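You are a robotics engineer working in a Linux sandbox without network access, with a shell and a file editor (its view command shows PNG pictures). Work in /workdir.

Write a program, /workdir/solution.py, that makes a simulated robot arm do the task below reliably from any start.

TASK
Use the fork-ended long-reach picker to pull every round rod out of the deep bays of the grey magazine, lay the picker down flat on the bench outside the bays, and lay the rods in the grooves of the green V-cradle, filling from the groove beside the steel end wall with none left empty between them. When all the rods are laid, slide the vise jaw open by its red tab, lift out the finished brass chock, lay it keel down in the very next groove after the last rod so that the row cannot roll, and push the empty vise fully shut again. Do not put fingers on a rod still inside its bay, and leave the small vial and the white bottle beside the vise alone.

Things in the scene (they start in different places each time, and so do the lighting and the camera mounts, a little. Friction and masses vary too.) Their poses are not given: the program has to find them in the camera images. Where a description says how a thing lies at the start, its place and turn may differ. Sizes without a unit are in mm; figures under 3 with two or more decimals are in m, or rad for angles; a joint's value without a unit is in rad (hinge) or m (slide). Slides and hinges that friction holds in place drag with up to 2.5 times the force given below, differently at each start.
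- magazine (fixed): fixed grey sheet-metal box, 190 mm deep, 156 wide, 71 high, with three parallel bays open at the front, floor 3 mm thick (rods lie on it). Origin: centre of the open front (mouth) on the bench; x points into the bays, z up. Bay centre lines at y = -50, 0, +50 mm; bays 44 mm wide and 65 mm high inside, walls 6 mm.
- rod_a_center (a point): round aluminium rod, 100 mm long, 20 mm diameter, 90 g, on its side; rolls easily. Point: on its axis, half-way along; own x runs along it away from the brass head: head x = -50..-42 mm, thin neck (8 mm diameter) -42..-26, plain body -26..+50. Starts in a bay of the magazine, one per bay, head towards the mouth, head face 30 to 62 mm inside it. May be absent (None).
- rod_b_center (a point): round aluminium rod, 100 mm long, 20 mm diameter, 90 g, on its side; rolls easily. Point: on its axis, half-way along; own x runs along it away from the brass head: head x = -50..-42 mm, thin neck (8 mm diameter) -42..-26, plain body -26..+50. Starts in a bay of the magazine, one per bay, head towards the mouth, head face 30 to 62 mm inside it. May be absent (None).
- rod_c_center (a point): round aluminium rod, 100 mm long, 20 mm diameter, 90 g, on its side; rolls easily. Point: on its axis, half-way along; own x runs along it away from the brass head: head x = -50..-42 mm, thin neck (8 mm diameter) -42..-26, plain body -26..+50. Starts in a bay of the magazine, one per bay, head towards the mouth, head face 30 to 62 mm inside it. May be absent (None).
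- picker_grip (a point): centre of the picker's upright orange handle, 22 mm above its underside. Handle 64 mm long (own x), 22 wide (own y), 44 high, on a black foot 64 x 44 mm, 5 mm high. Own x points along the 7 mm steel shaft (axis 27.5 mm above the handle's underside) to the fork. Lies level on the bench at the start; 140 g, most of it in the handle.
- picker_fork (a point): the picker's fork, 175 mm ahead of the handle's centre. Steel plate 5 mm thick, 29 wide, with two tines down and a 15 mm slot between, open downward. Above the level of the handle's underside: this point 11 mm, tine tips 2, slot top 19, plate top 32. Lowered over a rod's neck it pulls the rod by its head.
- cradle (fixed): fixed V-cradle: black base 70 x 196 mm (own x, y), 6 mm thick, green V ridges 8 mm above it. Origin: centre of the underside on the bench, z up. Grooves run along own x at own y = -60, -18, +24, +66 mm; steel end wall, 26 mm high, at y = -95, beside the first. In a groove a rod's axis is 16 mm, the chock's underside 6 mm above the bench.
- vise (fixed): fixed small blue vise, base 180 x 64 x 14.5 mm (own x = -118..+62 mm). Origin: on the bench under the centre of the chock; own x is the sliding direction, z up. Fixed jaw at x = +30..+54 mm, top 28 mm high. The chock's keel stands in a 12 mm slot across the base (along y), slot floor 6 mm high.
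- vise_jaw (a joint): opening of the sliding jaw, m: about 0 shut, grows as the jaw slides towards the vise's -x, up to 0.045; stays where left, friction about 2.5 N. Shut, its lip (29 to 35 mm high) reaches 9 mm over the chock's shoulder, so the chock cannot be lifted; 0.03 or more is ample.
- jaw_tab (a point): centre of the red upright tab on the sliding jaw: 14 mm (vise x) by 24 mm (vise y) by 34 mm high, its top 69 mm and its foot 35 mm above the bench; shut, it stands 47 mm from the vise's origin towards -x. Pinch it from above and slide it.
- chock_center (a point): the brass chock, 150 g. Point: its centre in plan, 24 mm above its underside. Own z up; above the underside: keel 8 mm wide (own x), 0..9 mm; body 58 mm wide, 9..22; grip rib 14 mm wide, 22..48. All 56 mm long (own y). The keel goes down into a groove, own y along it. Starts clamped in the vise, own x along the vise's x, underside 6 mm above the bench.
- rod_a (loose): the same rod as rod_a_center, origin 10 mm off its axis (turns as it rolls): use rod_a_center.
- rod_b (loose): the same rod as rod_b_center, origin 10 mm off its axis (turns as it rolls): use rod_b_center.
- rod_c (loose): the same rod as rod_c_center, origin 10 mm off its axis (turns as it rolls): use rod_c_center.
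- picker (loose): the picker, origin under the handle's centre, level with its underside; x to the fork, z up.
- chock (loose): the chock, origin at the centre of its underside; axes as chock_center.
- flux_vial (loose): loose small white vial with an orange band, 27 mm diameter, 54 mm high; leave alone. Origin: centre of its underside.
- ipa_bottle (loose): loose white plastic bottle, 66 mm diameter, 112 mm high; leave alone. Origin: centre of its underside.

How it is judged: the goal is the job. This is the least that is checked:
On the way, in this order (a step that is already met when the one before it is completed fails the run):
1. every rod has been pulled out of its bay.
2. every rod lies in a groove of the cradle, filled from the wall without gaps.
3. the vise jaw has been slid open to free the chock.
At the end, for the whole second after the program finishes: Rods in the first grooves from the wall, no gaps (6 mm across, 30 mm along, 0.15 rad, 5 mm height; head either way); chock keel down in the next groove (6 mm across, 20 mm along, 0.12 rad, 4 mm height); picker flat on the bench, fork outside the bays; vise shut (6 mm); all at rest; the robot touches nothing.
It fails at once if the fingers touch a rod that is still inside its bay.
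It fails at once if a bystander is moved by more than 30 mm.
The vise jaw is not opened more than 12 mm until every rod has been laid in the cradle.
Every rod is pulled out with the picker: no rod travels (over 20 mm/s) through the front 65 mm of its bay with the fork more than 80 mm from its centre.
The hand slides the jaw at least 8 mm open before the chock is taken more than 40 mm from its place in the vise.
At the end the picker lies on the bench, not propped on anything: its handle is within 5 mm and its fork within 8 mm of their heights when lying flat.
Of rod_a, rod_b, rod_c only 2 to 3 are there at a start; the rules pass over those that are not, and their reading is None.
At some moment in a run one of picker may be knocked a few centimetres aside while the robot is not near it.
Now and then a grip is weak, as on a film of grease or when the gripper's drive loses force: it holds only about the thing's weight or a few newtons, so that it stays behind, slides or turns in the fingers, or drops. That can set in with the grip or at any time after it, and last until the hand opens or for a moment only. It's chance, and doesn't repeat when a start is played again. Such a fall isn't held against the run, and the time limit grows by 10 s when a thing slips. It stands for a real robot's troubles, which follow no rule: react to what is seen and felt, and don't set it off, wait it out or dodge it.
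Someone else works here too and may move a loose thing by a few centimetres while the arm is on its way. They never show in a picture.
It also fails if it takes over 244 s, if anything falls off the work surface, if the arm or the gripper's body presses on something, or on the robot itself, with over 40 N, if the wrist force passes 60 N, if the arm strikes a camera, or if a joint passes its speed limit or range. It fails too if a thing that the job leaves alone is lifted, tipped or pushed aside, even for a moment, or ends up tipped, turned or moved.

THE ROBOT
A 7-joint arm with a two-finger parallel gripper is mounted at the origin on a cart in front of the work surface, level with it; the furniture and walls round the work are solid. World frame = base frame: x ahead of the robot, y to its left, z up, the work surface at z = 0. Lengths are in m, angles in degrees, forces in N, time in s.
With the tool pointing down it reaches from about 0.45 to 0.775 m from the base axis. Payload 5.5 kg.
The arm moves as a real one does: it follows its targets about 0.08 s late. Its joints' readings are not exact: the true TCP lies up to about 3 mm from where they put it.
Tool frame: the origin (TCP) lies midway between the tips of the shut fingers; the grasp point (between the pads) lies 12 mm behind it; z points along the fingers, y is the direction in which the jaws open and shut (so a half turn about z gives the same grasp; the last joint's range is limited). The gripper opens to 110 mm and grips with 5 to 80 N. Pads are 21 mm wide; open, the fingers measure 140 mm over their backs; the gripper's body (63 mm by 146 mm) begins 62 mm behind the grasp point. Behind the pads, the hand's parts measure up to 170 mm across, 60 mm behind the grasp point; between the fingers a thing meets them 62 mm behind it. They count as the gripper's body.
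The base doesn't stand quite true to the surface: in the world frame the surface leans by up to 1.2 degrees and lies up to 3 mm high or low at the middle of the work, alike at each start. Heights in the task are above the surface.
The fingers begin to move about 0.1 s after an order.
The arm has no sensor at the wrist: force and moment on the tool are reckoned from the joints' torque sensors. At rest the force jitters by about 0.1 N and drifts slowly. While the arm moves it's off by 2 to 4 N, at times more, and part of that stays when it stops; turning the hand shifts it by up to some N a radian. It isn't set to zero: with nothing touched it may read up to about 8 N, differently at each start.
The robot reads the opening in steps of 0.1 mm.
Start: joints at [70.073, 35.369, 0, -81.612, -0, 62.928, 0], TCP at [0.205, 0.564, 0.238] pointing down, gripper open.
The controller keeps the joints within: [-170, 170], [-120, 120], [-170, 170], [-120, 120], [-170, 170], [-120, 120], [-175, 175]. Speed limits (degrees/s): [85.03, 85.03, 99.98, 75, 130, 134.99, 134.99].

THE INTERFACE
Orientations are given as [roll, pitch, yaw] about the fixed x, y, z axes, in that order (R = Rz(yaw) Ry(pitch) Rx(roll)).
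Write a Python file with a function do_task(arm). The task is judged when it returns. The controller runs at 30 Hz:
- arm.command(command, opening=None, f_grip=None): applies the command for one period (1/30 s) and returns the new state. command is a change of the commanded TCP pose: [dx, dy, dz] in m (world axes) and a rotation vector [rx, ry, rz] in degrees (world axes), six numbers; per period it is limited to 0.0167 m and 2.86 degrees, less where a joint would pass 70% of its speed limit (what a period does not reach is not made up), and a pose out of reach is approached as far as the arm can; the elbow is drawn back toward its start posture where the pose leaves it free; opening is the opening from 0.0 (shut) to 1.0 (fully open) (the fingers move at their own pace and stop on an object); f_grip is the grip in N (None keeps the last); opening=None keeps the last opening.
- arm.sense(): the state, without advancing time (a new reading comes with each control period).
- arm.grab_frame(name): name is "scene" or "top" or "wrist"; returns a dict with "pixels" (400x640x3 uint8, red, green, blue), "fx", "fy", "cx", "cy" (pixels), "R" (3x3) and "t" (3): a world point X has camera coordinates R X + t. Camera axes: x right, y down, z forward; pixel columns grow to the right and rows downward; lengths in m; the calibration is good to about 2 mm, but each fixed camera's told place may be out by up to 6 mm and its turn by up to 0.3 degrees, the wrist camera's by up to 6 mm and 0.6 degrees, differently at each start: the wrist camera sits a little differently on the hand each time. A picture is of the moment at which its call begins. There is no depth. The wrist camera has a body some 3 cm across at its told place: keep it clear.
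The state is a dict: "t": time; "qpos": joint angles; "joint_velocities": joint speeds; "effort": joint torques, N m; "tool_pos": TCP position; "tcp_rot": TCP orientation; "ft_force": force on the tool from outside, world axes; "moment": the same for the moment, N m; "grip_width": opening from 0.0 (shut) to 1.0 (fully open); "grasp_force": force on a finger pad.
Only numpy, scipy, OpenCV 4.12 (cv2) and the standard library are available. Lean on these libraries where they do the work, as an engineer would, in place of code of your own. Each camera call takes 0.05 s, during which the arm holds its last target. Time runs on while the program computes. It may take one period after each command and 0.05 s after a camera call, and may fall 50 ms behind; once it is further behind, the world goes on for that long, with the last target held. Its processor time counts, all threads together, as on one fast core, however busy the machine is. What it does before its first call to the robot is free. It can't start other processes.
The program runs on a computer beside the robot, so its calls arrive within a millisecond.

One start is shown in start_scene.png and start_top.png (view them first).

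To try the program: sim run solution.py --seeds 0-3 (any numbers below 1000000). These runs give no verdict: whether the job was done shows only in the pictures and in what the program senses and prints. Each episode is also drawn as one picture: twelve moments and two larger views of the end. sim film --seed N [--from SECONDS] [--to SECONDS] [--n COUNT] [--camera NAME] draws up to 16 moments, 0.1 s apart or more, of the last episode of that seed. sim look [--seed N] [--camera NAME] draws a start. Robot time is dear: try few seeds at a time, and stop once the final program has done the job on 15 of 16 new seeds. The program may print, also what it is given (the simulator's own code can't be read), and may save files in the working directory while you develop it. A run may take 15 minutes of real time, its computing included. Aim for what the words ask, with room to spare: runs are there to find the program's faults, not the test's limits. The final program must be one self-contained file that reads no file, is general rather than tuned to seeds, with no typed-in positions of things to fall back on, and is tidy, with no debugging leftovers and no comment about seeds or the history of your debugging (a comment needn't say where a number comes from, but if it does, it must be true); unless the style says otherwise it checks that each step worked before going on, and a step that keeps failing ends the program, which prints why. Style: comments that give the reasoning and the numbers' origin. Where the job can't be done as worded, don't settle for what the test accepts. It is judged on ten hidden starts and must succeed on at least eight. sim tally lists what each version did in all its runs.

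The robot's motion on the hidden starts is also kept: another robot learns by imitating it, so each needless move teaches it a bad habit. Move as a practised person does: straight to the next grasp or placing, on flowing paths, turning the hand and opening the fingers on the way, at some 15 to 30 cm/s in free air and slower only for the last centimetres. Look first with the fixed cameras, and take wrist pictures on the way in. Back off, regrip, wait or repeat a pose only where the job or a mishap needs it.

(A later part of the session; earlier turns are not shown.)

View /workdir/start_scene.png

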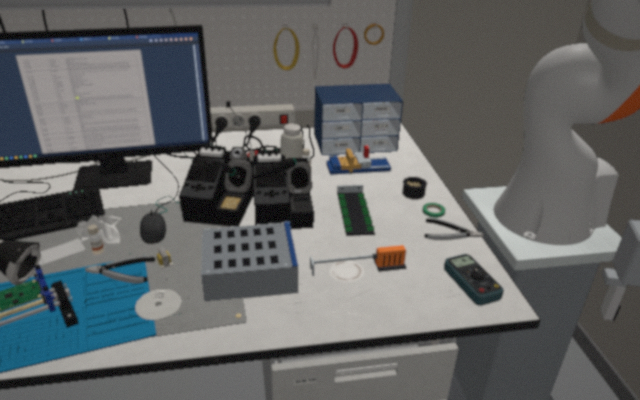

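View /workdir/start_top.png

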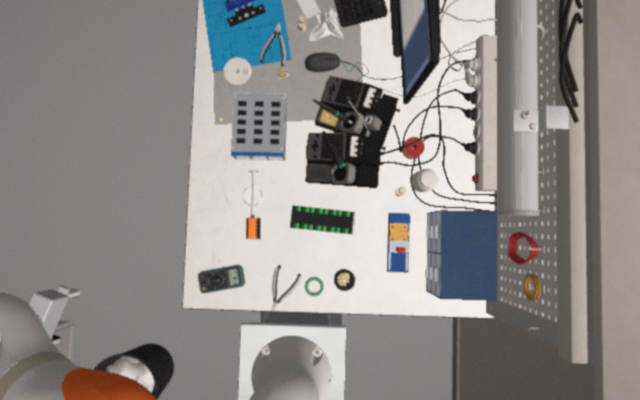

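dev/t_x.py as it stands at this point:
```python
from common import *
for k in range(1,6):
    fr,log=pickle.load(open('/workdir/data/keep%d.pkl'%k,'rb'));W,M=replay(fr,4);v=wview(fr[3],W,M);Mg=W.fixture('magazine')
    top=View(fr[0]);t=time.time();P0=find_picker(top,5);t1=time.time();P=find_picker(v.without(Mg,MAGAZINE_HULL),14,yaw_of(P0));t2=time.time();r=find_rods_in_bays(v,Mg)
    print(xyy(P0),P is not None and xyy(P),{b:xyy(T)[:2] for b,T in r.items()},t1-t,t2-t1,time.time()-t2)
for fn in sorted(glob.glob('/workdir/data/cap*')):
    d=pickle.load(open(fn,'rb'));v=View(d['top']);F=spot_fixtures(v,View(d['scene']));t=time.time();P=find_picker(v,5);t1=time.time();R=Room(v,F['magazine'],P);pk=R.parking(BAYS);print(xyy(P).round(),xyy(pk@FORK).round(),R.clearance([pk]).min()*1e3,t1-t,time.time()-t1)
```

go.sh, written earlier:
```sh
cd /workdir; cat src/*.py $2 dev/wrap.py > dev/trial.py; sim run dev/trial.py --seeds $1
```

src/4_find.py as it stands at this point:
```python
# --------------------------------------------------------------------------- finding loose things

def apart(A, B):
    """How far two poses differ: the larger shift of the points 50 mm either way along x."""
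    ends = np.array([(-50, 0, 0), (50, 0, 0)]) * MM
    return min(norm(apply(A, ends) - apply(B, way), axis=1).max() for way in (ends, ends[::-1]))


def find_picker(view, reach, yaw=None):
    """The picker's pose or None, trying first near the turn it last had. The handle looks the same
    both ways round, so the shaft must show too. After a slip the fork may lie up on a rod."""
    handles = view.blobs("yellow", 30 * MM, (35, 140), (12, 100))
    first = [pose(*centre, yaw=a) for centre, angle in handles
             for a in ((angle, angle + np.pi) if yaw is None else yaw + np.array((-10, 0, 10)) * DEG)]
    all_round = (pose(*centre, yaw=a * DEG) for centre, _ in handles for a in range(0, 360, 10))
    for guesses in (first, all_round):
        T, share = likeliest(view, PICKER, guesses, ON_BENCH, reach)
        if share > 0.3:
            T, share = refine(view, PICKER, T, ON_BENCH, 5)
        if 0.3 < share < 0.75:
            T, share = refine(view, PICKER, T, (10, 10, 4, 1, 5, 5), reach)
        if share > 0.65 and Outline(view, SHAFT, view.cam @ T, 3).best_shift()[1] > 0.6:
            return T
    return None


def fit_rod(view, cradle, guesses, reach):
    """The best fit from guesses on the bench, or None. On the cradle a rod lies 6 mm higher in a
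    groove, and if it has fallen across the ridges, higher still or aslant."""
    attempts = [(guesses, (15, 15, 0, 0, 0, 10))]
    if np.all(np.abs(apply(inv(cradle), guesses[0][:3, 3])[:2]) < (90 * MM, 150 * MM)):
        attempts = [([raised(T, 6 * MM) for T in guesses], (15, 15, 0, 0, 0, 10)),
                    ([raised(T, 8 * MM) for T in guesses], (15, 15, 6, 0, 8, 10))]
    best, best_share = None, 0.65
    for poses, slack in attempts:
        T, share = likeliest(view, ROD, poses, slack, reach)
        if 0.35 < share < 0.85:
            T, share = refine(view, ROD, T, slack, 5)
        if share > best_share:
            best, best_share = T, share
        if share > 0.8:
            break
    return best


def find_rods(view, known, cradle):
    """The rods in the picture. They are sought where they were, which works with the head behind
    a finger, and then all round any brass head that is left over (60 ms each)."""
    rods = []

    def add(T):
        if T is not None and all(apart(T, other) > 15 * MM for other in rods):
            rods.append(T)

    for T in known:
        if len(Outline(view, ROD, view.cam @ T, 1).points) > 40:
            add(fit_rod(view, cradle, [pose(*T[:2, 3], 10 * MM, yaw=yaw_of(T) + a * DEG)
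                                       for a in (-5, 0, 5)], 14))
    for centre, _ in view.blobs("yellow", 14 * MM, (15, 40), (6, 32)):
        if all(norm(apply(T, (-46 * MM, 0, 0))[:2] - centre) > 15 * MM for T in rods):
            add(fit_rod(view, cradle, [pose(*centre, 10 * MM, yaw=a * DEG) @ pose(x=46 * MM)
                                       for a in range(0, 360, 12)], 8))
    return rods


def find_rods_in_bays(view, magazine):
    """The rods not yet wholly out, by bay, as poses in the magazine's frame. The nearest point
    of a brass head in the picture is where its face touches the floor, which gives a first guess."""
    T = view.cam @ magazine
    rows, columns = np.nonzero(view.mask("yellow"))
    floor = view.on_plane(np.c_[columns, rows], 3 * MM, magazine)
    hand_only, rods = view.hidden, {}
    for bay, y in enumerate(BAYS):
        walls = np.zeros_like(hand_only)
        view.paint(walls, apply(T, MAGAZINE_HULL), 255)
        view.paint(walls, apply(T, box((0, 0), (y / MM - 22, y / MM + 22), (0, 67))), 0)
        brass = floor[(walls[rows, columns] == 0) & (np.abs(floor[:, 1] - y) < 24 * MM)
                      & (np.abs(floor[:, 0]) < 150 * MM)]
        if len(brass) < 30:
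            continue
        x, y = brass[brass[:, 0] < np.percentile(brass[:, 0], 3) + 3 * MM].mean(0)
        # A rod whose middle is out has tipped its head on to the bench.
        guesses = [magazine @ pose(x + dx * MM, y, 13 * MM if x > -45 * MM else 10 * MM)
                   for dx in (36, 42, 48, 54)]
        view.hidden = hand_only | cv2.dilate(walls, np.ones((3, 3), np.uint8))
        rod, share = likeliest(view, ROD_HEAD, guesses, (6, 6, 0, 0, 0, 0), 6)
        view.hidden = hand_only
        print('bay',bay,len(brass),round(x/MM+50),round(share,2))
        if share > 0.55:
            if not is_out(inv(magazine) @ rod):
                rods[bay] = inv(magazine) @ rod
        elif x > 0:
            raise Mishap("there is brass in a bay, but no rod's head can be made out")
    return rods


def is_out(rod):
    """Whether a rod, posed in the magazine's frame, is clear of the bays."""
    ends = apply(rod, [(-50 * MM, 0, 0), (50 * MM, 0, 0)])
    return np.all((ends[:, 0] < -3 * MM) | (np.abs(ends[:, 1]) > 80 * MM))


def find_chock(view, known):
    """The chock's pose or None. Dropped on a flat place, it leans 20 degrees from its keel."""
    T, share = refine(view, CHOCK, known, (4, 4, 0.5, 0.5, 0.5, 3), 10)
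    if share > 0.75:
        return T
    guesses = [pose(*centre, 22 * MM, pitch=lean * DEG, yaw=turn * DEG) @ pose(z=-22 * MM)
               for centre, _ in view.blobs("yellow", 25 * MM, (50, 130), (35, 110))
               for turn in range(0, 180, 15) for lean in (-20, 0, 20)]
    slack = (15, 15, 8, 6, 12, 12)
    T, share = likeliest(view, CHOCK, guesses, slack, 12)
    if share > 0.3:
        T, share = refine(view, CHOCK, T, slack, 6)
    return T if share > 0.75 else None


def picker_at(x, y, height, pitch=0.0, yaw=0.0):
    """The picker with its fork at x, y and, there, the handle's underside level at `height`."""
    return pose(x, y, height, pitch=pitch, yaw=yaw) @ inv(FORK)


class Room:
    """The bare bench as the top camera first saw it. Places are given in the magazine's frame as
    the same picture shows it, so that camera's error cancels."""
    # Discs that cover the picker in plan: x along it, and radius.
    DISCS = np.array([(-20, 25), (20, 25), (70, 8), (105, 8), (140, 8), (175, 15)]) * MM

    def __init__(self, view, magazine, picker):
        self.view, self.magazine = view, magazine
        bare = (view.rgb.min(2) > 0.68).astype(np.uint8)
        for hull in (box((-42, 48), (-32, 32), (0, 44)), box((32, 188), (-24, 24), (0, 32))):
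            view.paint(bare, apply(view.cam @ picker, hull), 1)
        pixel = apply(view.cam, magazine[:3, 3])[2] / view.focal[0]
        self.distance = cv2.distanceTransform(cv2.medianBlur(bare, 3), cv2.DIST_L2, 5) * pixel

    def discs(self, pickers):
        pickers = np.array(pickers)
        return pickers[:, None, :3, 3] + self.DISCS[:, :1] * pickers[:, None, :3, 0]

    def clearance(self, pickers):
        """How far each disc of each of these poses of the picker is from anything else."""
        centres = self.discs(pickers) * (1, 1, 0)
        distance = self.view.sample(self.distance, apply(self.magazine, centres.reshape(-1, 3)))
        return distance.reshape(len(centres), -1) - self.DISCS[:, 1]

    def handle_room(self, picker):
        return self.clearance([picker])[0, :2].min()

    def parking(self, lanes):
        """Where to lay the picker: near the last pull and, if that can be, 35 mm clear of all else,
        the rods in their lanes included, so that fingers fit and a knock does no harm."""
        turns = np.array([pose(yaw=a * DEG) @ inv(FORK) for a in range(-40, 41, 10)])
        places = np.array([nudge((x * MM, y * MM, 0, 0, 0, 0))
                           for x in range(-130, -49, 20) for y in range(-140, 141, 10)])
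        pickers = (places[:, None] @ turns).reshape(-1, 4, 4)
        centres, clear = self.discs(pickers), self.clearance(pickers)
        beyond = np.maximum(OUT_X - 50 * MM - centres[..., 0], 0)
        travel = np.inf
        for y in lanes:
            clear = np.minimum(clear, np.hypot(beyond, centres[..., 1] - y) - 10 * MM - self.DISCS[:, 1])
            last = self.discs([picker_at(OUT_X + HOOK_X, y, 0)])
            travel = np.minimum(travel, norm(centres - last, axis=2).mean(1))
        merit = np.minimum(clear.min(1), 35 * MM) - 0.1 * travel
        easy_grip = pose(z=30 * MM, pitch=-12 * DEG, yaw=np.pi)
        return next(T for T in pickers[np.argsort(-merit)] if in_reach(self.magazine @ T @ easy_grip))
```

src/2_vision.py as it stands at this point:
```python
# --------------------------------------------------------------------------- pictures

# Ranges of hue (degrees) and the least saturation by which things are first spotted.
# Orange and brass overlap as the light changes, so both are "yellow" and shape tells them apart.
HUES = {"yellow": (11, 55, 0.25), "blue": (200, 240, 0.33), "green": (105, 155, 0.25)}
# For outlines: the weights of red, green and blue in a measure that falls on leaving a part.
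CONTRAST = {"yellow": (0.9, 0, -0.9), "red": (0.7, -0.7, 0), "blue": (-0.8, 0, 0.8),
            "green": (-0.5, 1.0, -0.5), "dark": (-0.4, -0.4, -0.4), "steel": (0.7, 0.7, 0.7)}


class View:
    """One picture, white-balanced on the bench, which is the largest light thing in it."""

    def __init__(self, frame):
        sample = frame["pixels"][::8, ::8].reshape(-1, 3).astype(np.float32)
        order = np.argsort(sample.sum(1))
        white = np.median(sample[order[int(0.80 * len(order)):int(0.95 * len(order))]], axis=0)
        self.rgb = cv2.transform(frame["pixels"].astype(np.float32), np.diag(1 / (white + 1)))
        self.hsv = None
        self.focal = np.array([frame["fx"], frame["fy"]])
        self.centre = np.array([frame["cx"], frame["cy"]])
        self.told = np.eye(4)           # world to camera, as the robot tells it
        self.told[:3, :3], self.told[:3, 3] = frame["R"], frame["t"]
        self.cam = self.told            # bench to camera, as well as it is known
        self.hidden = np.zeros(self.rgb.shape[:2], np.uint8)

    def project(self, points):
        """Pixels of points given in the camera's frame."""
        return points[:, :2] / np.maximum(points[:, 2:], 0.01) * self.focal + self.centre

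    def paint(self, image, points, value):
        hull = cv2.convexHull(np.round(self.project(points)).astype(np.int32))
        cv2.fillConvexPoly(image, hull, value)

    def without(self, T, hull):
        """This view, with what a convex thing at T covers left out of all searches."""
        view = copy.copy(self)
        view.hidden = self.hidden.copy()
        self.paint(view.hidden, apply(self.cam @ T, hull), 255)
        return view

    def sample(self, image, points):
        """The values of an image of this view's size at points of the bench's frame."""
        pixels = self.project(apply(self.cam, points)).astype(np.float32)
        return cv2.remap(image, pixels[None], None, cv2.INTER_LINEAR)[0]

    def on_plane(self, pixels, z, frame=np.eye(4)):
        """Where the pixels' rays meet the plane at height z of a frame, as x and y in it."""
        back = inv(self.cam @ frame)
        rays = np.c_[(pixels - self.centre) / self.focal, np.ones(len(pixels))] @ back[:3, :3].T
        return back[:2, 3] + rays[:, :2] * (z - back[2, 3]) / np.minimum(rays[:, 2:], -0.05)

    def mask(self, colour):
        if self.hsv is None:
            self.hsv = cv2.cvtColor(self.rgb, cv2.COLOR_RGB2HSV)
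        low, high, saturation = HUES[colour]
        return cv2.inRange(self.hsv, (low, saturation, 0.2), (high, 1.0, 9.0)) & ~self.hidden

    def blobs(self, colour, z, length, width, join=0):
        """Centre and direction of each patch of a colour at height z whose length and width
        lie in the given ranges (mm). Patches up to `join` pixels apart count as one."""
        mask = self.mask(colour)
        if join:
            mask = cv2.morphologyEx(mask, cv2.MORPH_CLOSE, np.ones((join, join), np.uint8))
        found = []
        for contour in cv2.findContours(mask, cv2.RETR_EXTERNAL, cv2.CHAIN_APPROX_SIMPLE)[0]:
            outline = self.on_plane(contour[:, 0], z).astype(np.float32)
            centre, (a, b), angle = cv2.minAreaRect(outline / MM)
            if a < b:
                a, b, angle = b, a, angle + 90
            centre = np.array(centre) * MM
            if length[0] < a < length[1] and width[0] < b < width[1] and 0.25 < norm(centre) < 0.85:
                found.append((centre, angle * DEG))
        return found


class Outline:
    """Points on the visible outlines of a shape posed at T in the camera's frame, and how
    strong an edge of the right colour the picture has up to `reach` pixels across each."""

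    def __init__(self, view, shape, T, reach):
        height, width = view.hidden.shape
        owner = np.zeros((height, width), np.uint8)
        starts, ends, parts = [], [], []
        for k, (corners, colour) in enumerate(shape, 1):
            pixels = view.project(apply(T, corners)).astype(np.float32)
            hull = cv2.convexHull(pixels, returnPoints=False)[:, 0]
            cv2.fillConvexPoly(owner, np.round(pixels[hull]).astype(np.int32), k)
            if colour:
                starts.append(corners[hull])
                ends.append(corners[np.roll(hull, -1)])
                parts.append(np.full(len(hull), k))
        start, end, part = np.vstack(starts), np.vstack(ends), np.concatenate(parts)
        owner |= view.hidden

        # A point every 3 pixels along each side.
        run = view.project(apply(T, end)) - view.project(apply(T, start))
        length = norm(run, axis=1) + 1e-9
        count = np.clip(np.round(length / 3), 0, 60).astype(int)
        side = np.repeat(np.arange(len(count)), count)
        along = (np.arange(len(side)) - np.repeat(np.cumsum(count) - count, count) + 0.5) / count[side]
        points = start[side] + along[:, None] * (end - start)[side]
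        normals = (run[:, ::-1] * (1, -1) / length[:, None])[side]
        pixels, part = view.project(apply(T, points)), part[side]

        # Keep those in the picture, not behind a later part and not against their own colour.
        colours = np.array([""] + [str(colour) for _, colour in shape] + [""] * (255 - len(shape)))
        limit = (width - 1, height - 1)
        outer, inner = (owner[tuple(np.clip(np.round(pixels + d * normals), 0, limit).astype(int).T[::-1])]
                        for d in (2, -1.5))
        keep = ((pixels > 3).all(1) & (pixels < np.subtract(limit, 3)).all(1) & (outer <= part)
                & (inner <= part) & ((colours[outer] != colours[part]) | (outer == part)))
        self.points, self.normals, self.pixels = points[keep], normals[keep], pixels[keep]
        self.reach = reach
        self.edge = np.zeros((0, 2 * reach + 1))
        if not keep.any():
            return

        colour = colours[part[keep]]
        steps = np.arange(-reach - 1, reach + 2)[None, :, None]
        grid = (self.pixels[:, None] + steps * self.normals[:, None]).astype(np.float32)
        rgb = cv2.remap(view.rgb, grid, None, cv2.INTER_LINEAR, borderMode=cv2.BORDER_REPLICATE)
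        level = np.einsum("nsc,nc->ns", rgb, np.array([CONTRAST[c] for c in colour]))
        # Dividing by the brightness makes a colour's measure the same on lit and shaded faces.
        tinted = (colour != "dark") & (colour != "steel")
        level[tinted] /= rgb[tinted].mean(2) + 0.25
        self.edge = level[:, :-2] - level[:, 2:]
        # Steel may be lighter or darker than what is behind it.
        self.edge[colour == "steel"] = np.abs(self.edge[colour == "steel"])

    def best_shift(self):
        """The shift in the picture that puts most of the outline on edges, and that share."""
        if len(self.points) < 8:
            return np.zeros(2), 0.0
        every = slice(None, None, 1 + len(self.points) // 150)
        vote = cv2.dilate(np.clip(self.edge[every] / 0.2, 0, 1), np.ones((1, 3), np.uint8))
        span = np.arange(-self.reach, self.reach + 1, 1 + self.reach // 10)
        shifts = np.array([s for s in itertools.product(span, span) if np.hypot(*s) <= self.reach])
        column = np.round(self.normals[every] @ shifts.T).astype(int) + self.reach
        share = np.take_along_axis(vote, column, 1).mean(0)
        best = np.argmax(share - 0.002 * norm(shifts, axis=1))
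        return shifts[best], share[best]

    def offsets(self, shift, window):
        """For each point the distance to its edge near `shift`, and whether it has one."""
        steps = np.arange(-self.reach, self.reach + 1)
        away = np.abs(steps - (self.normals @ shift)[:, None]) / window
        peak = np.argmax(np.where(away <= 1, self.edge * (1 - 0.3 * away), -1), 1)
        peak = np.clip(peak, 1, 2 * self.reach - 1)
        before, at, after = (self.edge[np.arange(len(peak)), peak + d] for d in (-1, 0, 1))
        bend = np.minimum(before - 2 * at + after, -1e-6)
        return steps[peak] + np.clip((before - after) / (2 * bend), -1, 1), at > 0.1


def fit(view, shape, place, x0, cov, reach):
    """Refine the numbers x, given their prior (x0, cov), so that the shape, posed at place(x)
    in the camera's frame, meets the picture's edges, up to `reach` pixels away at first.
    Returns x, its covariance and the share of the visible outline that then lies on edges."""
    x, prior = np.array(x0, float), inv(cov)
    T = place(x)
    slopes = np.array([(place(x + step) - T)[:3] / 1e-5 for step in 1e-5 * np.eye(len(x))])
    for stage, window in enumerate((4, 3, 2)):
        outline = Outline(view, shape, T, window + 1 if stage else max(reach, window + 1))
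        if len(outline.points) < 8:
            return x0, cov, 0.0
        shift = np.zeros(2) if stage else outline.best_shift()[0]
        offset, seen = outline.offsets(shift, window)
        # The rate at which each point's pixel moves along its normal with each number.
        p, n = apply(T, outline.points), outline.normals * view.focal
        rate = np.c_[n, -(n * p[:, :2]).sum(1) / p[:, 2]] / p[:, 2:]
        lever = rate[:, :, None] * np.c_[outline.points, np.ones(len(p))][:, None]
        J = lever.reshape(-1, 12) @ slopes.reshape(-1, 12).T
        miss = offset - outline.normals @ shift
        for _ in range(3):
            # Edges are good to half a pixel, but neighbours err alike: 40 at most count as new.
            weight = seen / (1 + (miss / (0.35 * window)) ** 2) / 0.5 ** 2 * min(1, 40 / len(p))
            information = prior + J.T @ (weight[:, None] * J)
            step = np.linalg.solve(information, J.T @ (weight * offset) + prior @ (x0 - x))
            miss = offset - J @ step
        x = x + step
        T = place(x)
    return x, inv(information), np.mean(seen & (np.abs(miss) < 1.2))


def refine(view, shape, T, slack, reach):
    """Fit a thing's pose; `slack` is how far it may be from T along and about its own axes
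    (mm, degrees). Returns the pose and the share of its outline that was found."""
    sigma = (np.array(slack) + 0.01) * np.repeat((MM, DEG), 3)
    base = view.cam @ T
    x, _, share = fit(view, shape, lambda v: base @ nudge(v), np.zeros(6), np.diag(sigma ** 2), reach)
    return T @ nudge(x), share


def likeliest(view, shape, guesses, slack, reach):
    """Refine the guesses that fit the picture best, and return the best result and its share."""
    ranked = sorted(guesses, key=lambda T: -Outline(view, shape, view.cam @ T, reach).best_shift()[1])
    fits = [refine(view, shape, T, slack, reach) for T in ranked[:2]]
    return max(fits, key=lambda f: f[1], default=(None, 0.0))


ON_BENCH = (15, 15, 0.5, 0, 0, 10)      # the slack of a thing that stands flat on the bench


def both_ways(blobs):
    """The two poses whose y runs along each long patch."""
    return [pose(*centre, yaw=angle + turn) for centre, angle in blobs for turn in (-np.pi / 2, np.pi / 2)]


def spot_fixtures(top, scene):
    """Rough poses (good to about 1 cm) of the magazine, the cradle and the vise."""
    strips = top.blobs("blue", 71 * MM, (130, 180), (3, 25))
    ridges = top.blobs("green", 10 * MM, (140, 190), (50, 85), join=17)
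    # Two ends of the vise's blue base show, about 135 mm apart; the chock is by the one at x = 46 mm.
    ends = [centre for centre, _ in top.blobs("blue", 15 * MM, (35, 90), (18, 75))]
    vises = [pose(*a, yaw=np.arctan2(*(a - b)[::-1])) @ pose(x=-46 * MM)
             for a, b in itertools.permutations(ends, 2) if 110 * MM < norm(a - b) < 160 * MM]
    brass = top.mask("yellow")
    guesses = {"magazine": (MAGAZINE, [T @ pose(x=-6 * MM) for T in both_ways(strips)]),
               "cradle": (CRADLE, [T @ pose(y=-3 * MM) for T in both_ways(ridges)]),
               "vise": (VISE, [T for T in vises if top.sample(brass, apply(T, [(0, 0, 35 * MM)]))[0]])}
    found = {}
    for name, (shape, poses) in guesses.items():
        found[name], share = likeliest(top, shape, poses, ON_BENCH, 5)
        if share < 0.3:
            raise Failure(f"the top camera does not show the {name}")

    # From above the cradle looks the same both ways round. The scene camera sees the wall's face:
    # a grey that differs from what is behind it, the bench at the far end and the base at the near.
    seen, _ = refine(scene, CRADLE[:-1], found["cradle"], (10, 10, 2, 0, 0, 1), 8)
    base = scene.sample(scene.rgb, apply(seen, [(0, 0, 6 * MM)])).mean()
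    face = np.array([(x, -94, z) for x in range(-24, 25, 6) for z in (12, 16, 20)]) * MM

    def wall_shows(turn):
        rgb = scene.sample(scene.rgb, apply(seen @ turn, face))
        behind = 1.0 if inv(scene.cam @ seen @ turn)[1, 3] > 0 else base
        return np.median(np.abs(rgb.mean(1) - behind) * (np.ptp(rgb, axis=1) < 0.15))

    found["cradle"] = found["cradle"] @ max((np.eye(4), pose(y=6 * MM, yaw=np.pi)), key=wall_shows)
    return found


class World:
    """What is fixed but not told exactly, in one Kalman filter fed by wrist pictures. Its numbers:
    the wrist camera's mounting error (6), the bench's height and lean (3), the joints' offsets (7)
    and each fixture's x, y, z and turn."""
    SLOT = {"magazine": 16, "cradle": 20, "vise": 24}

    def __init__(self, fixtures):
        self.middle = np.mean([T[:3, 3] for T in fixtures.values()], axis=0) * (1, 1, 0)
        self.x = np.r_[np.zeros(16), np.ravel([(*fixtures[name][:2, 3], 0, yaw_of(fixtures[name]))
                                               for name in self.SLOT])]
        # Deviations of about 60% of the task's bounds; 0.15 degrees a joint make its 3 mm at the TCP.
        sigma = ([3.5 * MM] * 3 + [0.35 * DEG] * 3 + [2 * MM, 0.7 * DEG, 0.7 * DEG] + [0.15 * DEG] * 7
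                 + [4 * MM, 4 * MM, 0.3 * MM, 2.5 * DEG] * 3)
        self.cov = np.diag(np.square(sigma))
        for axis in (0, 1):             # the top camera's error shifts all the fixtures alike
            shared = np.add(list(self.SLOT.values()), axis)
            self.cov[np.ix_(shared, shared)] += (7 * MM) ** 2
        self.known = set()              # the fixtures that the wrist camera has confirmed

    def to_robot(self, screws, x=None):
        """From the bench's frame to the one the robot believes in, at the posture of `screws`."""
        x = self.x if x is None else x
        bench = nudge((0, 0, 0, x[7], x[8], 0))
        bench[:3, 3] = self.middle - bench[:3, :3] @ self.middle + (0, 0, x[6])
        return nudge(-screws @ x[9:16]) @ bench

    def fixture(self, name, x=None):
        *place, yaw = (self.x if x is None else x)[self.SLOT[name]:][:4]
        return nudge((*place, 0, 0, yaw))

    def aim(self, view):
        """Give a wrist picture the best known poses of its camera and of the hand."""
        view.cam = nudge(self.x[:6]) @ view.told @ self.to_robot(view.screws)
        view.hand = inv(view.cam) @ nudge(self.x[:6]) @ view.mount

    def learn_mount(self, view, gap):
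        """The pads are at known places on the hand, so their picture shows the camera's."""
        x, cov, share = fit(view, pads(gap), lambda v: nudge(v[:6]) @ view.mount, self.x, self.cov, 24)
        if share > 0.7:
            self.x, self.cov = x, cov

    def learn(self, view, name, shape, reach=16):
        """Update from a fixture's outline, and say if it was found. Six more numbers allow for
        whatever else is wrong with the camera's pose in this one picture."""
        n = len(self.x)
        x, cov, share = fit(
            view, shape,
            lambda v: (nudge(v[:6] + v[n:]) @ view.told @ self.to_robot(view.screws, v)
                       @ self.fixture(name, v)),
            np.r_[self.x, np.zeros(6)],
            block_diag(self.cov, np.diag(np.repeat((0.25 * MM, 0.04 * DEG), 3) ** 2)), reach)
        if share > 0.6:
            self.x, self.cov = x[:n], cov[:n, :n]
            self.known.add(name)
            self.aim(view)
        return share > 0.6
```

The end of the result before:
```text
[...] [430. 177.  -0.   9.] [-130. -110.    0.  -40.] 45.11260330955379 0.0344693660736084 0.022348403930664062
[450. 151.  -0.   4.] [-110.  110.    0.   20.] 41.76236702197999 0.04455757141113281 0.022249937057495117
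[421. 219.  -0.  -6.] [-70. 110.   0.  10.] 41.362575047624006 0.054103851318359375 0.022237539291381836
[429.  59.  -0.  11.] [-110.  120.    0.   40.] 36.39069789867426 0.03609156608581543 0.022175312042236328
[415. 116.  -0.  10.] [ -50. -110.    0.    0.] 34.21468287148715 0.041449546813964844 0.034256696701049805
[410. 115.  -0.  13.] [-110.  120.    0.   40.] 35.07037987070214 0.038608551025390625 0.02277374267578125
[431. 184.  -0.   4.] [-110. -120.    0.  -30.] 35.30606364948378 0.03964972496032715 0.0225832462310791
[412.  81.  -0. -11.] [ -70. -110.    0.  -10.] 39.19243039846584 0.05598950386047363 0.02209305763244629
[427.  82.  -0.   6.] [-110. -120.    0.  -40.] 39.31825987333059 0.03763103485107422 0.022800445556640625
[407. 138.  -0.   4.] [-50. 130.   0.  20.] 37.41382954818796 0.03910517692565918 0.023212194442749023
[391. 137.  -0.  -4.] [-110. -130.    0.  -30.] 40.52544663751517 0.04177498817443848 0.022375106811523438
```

```bash
cd /workdir; python3 - <<'E'
p='src/4_find.py';s=open(p).read()
a=s.index("def find_rods_in_bays");b=s.index("def is_out")
s=s[:a]+'''def find_rods_in_bays(view, magazine):
    """The rods not yet wholly out, by bay, as poses in the magazine's frame. The nearest point
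    of a brass head in the picture is where its face touches the floor, which gives a first guess."""
    rods = {}
    for bay, middle in enumerate(BAYS / MM):
        # All of the magazine is hidden but this bay's mouth.
        lane = view.without(magazine, MAGAZINE_HULL)
        lane.paint(lane.hidden, apply(view.cam @ magazine, box((0, 0), (middle - 21, middle + 21), (0, 66))), 0)
        lane.hidden |= view.hidden
        guesses, inside = [], False
        for contour in cv2.findContours(lane.mask("yellow"), cv2.RETR_EXTERNAL, cv2.CHAIN_APPROX_NONE)[0]:
            floor = view.on_plane(contour[:, 0], 3 * MM, magazine)
            x, y = floor[floor[:, 0] < floor[:, 0].min() + 2 * MM].mean(0)
            if cv2.contourArea(contour) > 25 and x > -115 * MM and abs(y - middle * MM) < 22 * MM:
                # A rod whose middle is out has tipped its head on to the bench.
                guesses += [magazine @ pose(x + dx * MM, y, 13 * MM if x > -45 * MM else 10 * MM)
                            for dx in (37, 43, 49, 55)]
                inside |= x > 0
        rod, share = likeliest(lane, ROD_HEAD, guesses, (6, 6, 0, 0, 0, 0), 6)
        print('bay',bay,len(guesses),round(share,2))
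        if share > 0.55 and not is_out(inv(magazine) @ rod):
            rods[bay] = inv(magazine) @ rod
        elif inside:
            raise Mishap("there is brass in a bay, but no rod's head can be made out")
    return rods


'''+s[b:]
open(p,'w').write(s)
p='src/2_vision.py';s=open(p).read()
s=s.replace("ON_BENCH = (15, 15, 0.5, 0, 0, 10)      #","ON_BENCH = (15, 15, 0, 0, 0, 10)        #")
open(p,'w').write(s)
p='src/4_find.py';s=open(p).read()
s=s.replace("(15, 15, 0, 0, 0, 10)","ON_BENCH")
open(p,'w').write(s)
E
python3 dev/t_x.py | head -20; cat > dev/sum.sh <<'E'
grep -v "in hand\|head \|^    vise True\|^    bay \|  rods\|  tab\|  chock\|drawn" /tmp/o | cut -c1-260;  echo lowest shares; grep "in hand" /tmp/o | awk '{print $NF}' | sort | head -3 | xargs; grep "^    head" /tmp/o | awk '{print $NF}' | sort | head -3 | xargs
E
sh dev/go.sh 1,3,4,5 > /tmp/o; sh dev/sum.sh
```

```text
bay 0 4 1.0
bay 1 4 0.86
bay 2 0 0.0
[426.8  102.68  -0.    19.19] [423.46 100.21  -0.    20.42] {0: array([106.35, -44.75]), 1: array([97.52,  2.88])} 0.03851580619812012 0.035095930099487305 0.031438589096069336
bay 0 4 1.0
bay 1 4 0.94
bay 2 0 0.0
[409.71 124.24  -0.    -3.29] [413.38 116.07  -0.    -2.51] {0: array([ 89.72, -50.27]), 1: array([98.06, -3.6 ])} 0.04037737846374512 0.037233591079711914 0.03214907646179199
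bay 0 4 1.0
bay 1 4 0.85
bay 2 4 0.84
[434.62  68.16  -0.    -5.23] [422.25  93.23  -0.    -4.56] {0: array([ 82.9 , -51.79]), 1: array([103.9 ,  -3.17]), 2: array([93.06, 51.24])} 0.07935142517089844 0.07358407974243164 0.06885528564453125
bay 0 0 0.0
bay 1 4 0.88
bay 2 4 0.87
[430.7  116.72  -0.    21.33] [443.57 104.19  -0.    22.59] {1: array([88.61,  2.62]), 2: array([94.37, 52.32])} 0.04617762565612793 0.04912090301513672 0.04613494873046875
bay 0 4 0.96
bay 1 4 0.9
bay 2 4 0.97
[402.03 197.25  -0.    13.61] [405.39 191.48  -0.    14.87] {0: array([ 99.43, -50.06]), 1: array([108.49,   0.69]), 2: array([93.42, 52.19])} 0.05931353569030762 0.04637026786804199 0.0719904899597168
seed 1: ran (42.81 s, 0.11 s of it while the program computed)
  peaks (forces smoothed over 0.04 s; joint_speed as a share of its limit): {'wrist_N': 10.6, 'joint_speed': 0.58}; upsets: ['picker knocked at 34.6 s']
  printed:
    bays {0: array([ 89.72, -50.27]), 1: array([98.11, -3.59])}
    parked [-111.25    8.81   -0.     15.31] [-90.83  59.29  -0.02  19.9 ] [[ 0.29 24.83 43.37 52.85 67.65 83.79]]
    Done.
    [-3.3   2.85  0.09] [-0.23 -0.05 -0.2 ] -0.2970306403817519 [0.5  0.61] [ 0.02 -0.1   0.19  0.15  0.19  0.03  0.02]
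    /workdir/data/run_946388.pkl t=41.4
seed 3: ran (53.03 s, 0.33 s of it while the program computed)
  peaks (forces smoothed over 0.04 s; joint_speed as a share of its limit): {'wrist_N': 7.86, 'joint_speed': 0.61}; upsets: ['picker was moved 25 mm at 1.8 s', 'picker knocked at 33.8 s']
  printed:
    bays {0: array([ 82.86, -51.81]), 1: array([103.95,  -3.2 ]), 2: array([92.98, 51.27])}
    parked [-182.56  117.37   -0.     43.11] [-130.91  109.      0.     39.96] [[ 28.61  21.55  62.8   89.97 120.4   89.4 ]]
    Done.
    [ 1.28  0.66 -2.14] [-0.24 -0.17 -0.1 ] -0.8013613382655052 [0.46 0.51] [-0.01 -0.09  0.15  0.16  0.15 -0.01  0.07]
    /workdir/data/run_947402.pkl t=51.6
seed 4: ran (54.08 s, 0.46 s of it while the program computed)
  peaks (forces smoothed over 0.04 s; joint_speed as a share of its limit): {'wrist_N': 5.36, 'joint_speed': 0.6}
  printed:
    bays {0: array([ 99.45, -50.06]), 1: array([108.46,   0.66]), 2: array([93.41, 52.17])}
    parked [-109.24  118.75   -0.     29.24] [-111.99  119.04    0.02   30.1 ] [[43.41 84.1  96.15 82.91 69.77 49.64]]
    Done.
    [ 0.38 -2.09  4.51] [-0.26  0.06 -0.35] -0.6640438355179393 [0.49 0.52] [-0.   -0.09  0.13  0.18  0.15 -0.    0.1 ]
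    /workdir/data/run_952352.pkl t=52.7
seed 5: ran (53.78 s, 0.47 s of it while the program computed)
  peaks (forces smoothed over 0.04 s; joint_speed as a share of its limit): {'wrist_N': 10.44, 'joint_speed': 0.62}; upsets: ['picker knocked at 22.7 s']
  printed:
    bays {0: array([ 81.65, -50.19]), 1: array([81.57,  5.26]), 2: array([93.38, 52.7 ])}
    parked [ -32.24 -111.53   -0.    -35.27] [-110.76 -121.17   -0.02  -39.99] [[ 95.31 120.28 114.56  83.12  57.61  35.83]]
    Done.
    [ 2.16 -3.93  1.57] [-0.07  0.06  0.27] -0.3831468666148194 [0.54 0.54] [-0.01 -0.11  0.15  0.19  0.17 -0.01  0.1 ]
    /workdir/data/run_949458.pkl t=52.4
4 run
lowest shares
0.88 0.88 0.88
0.37746465 0.38779908 0.39359665
```

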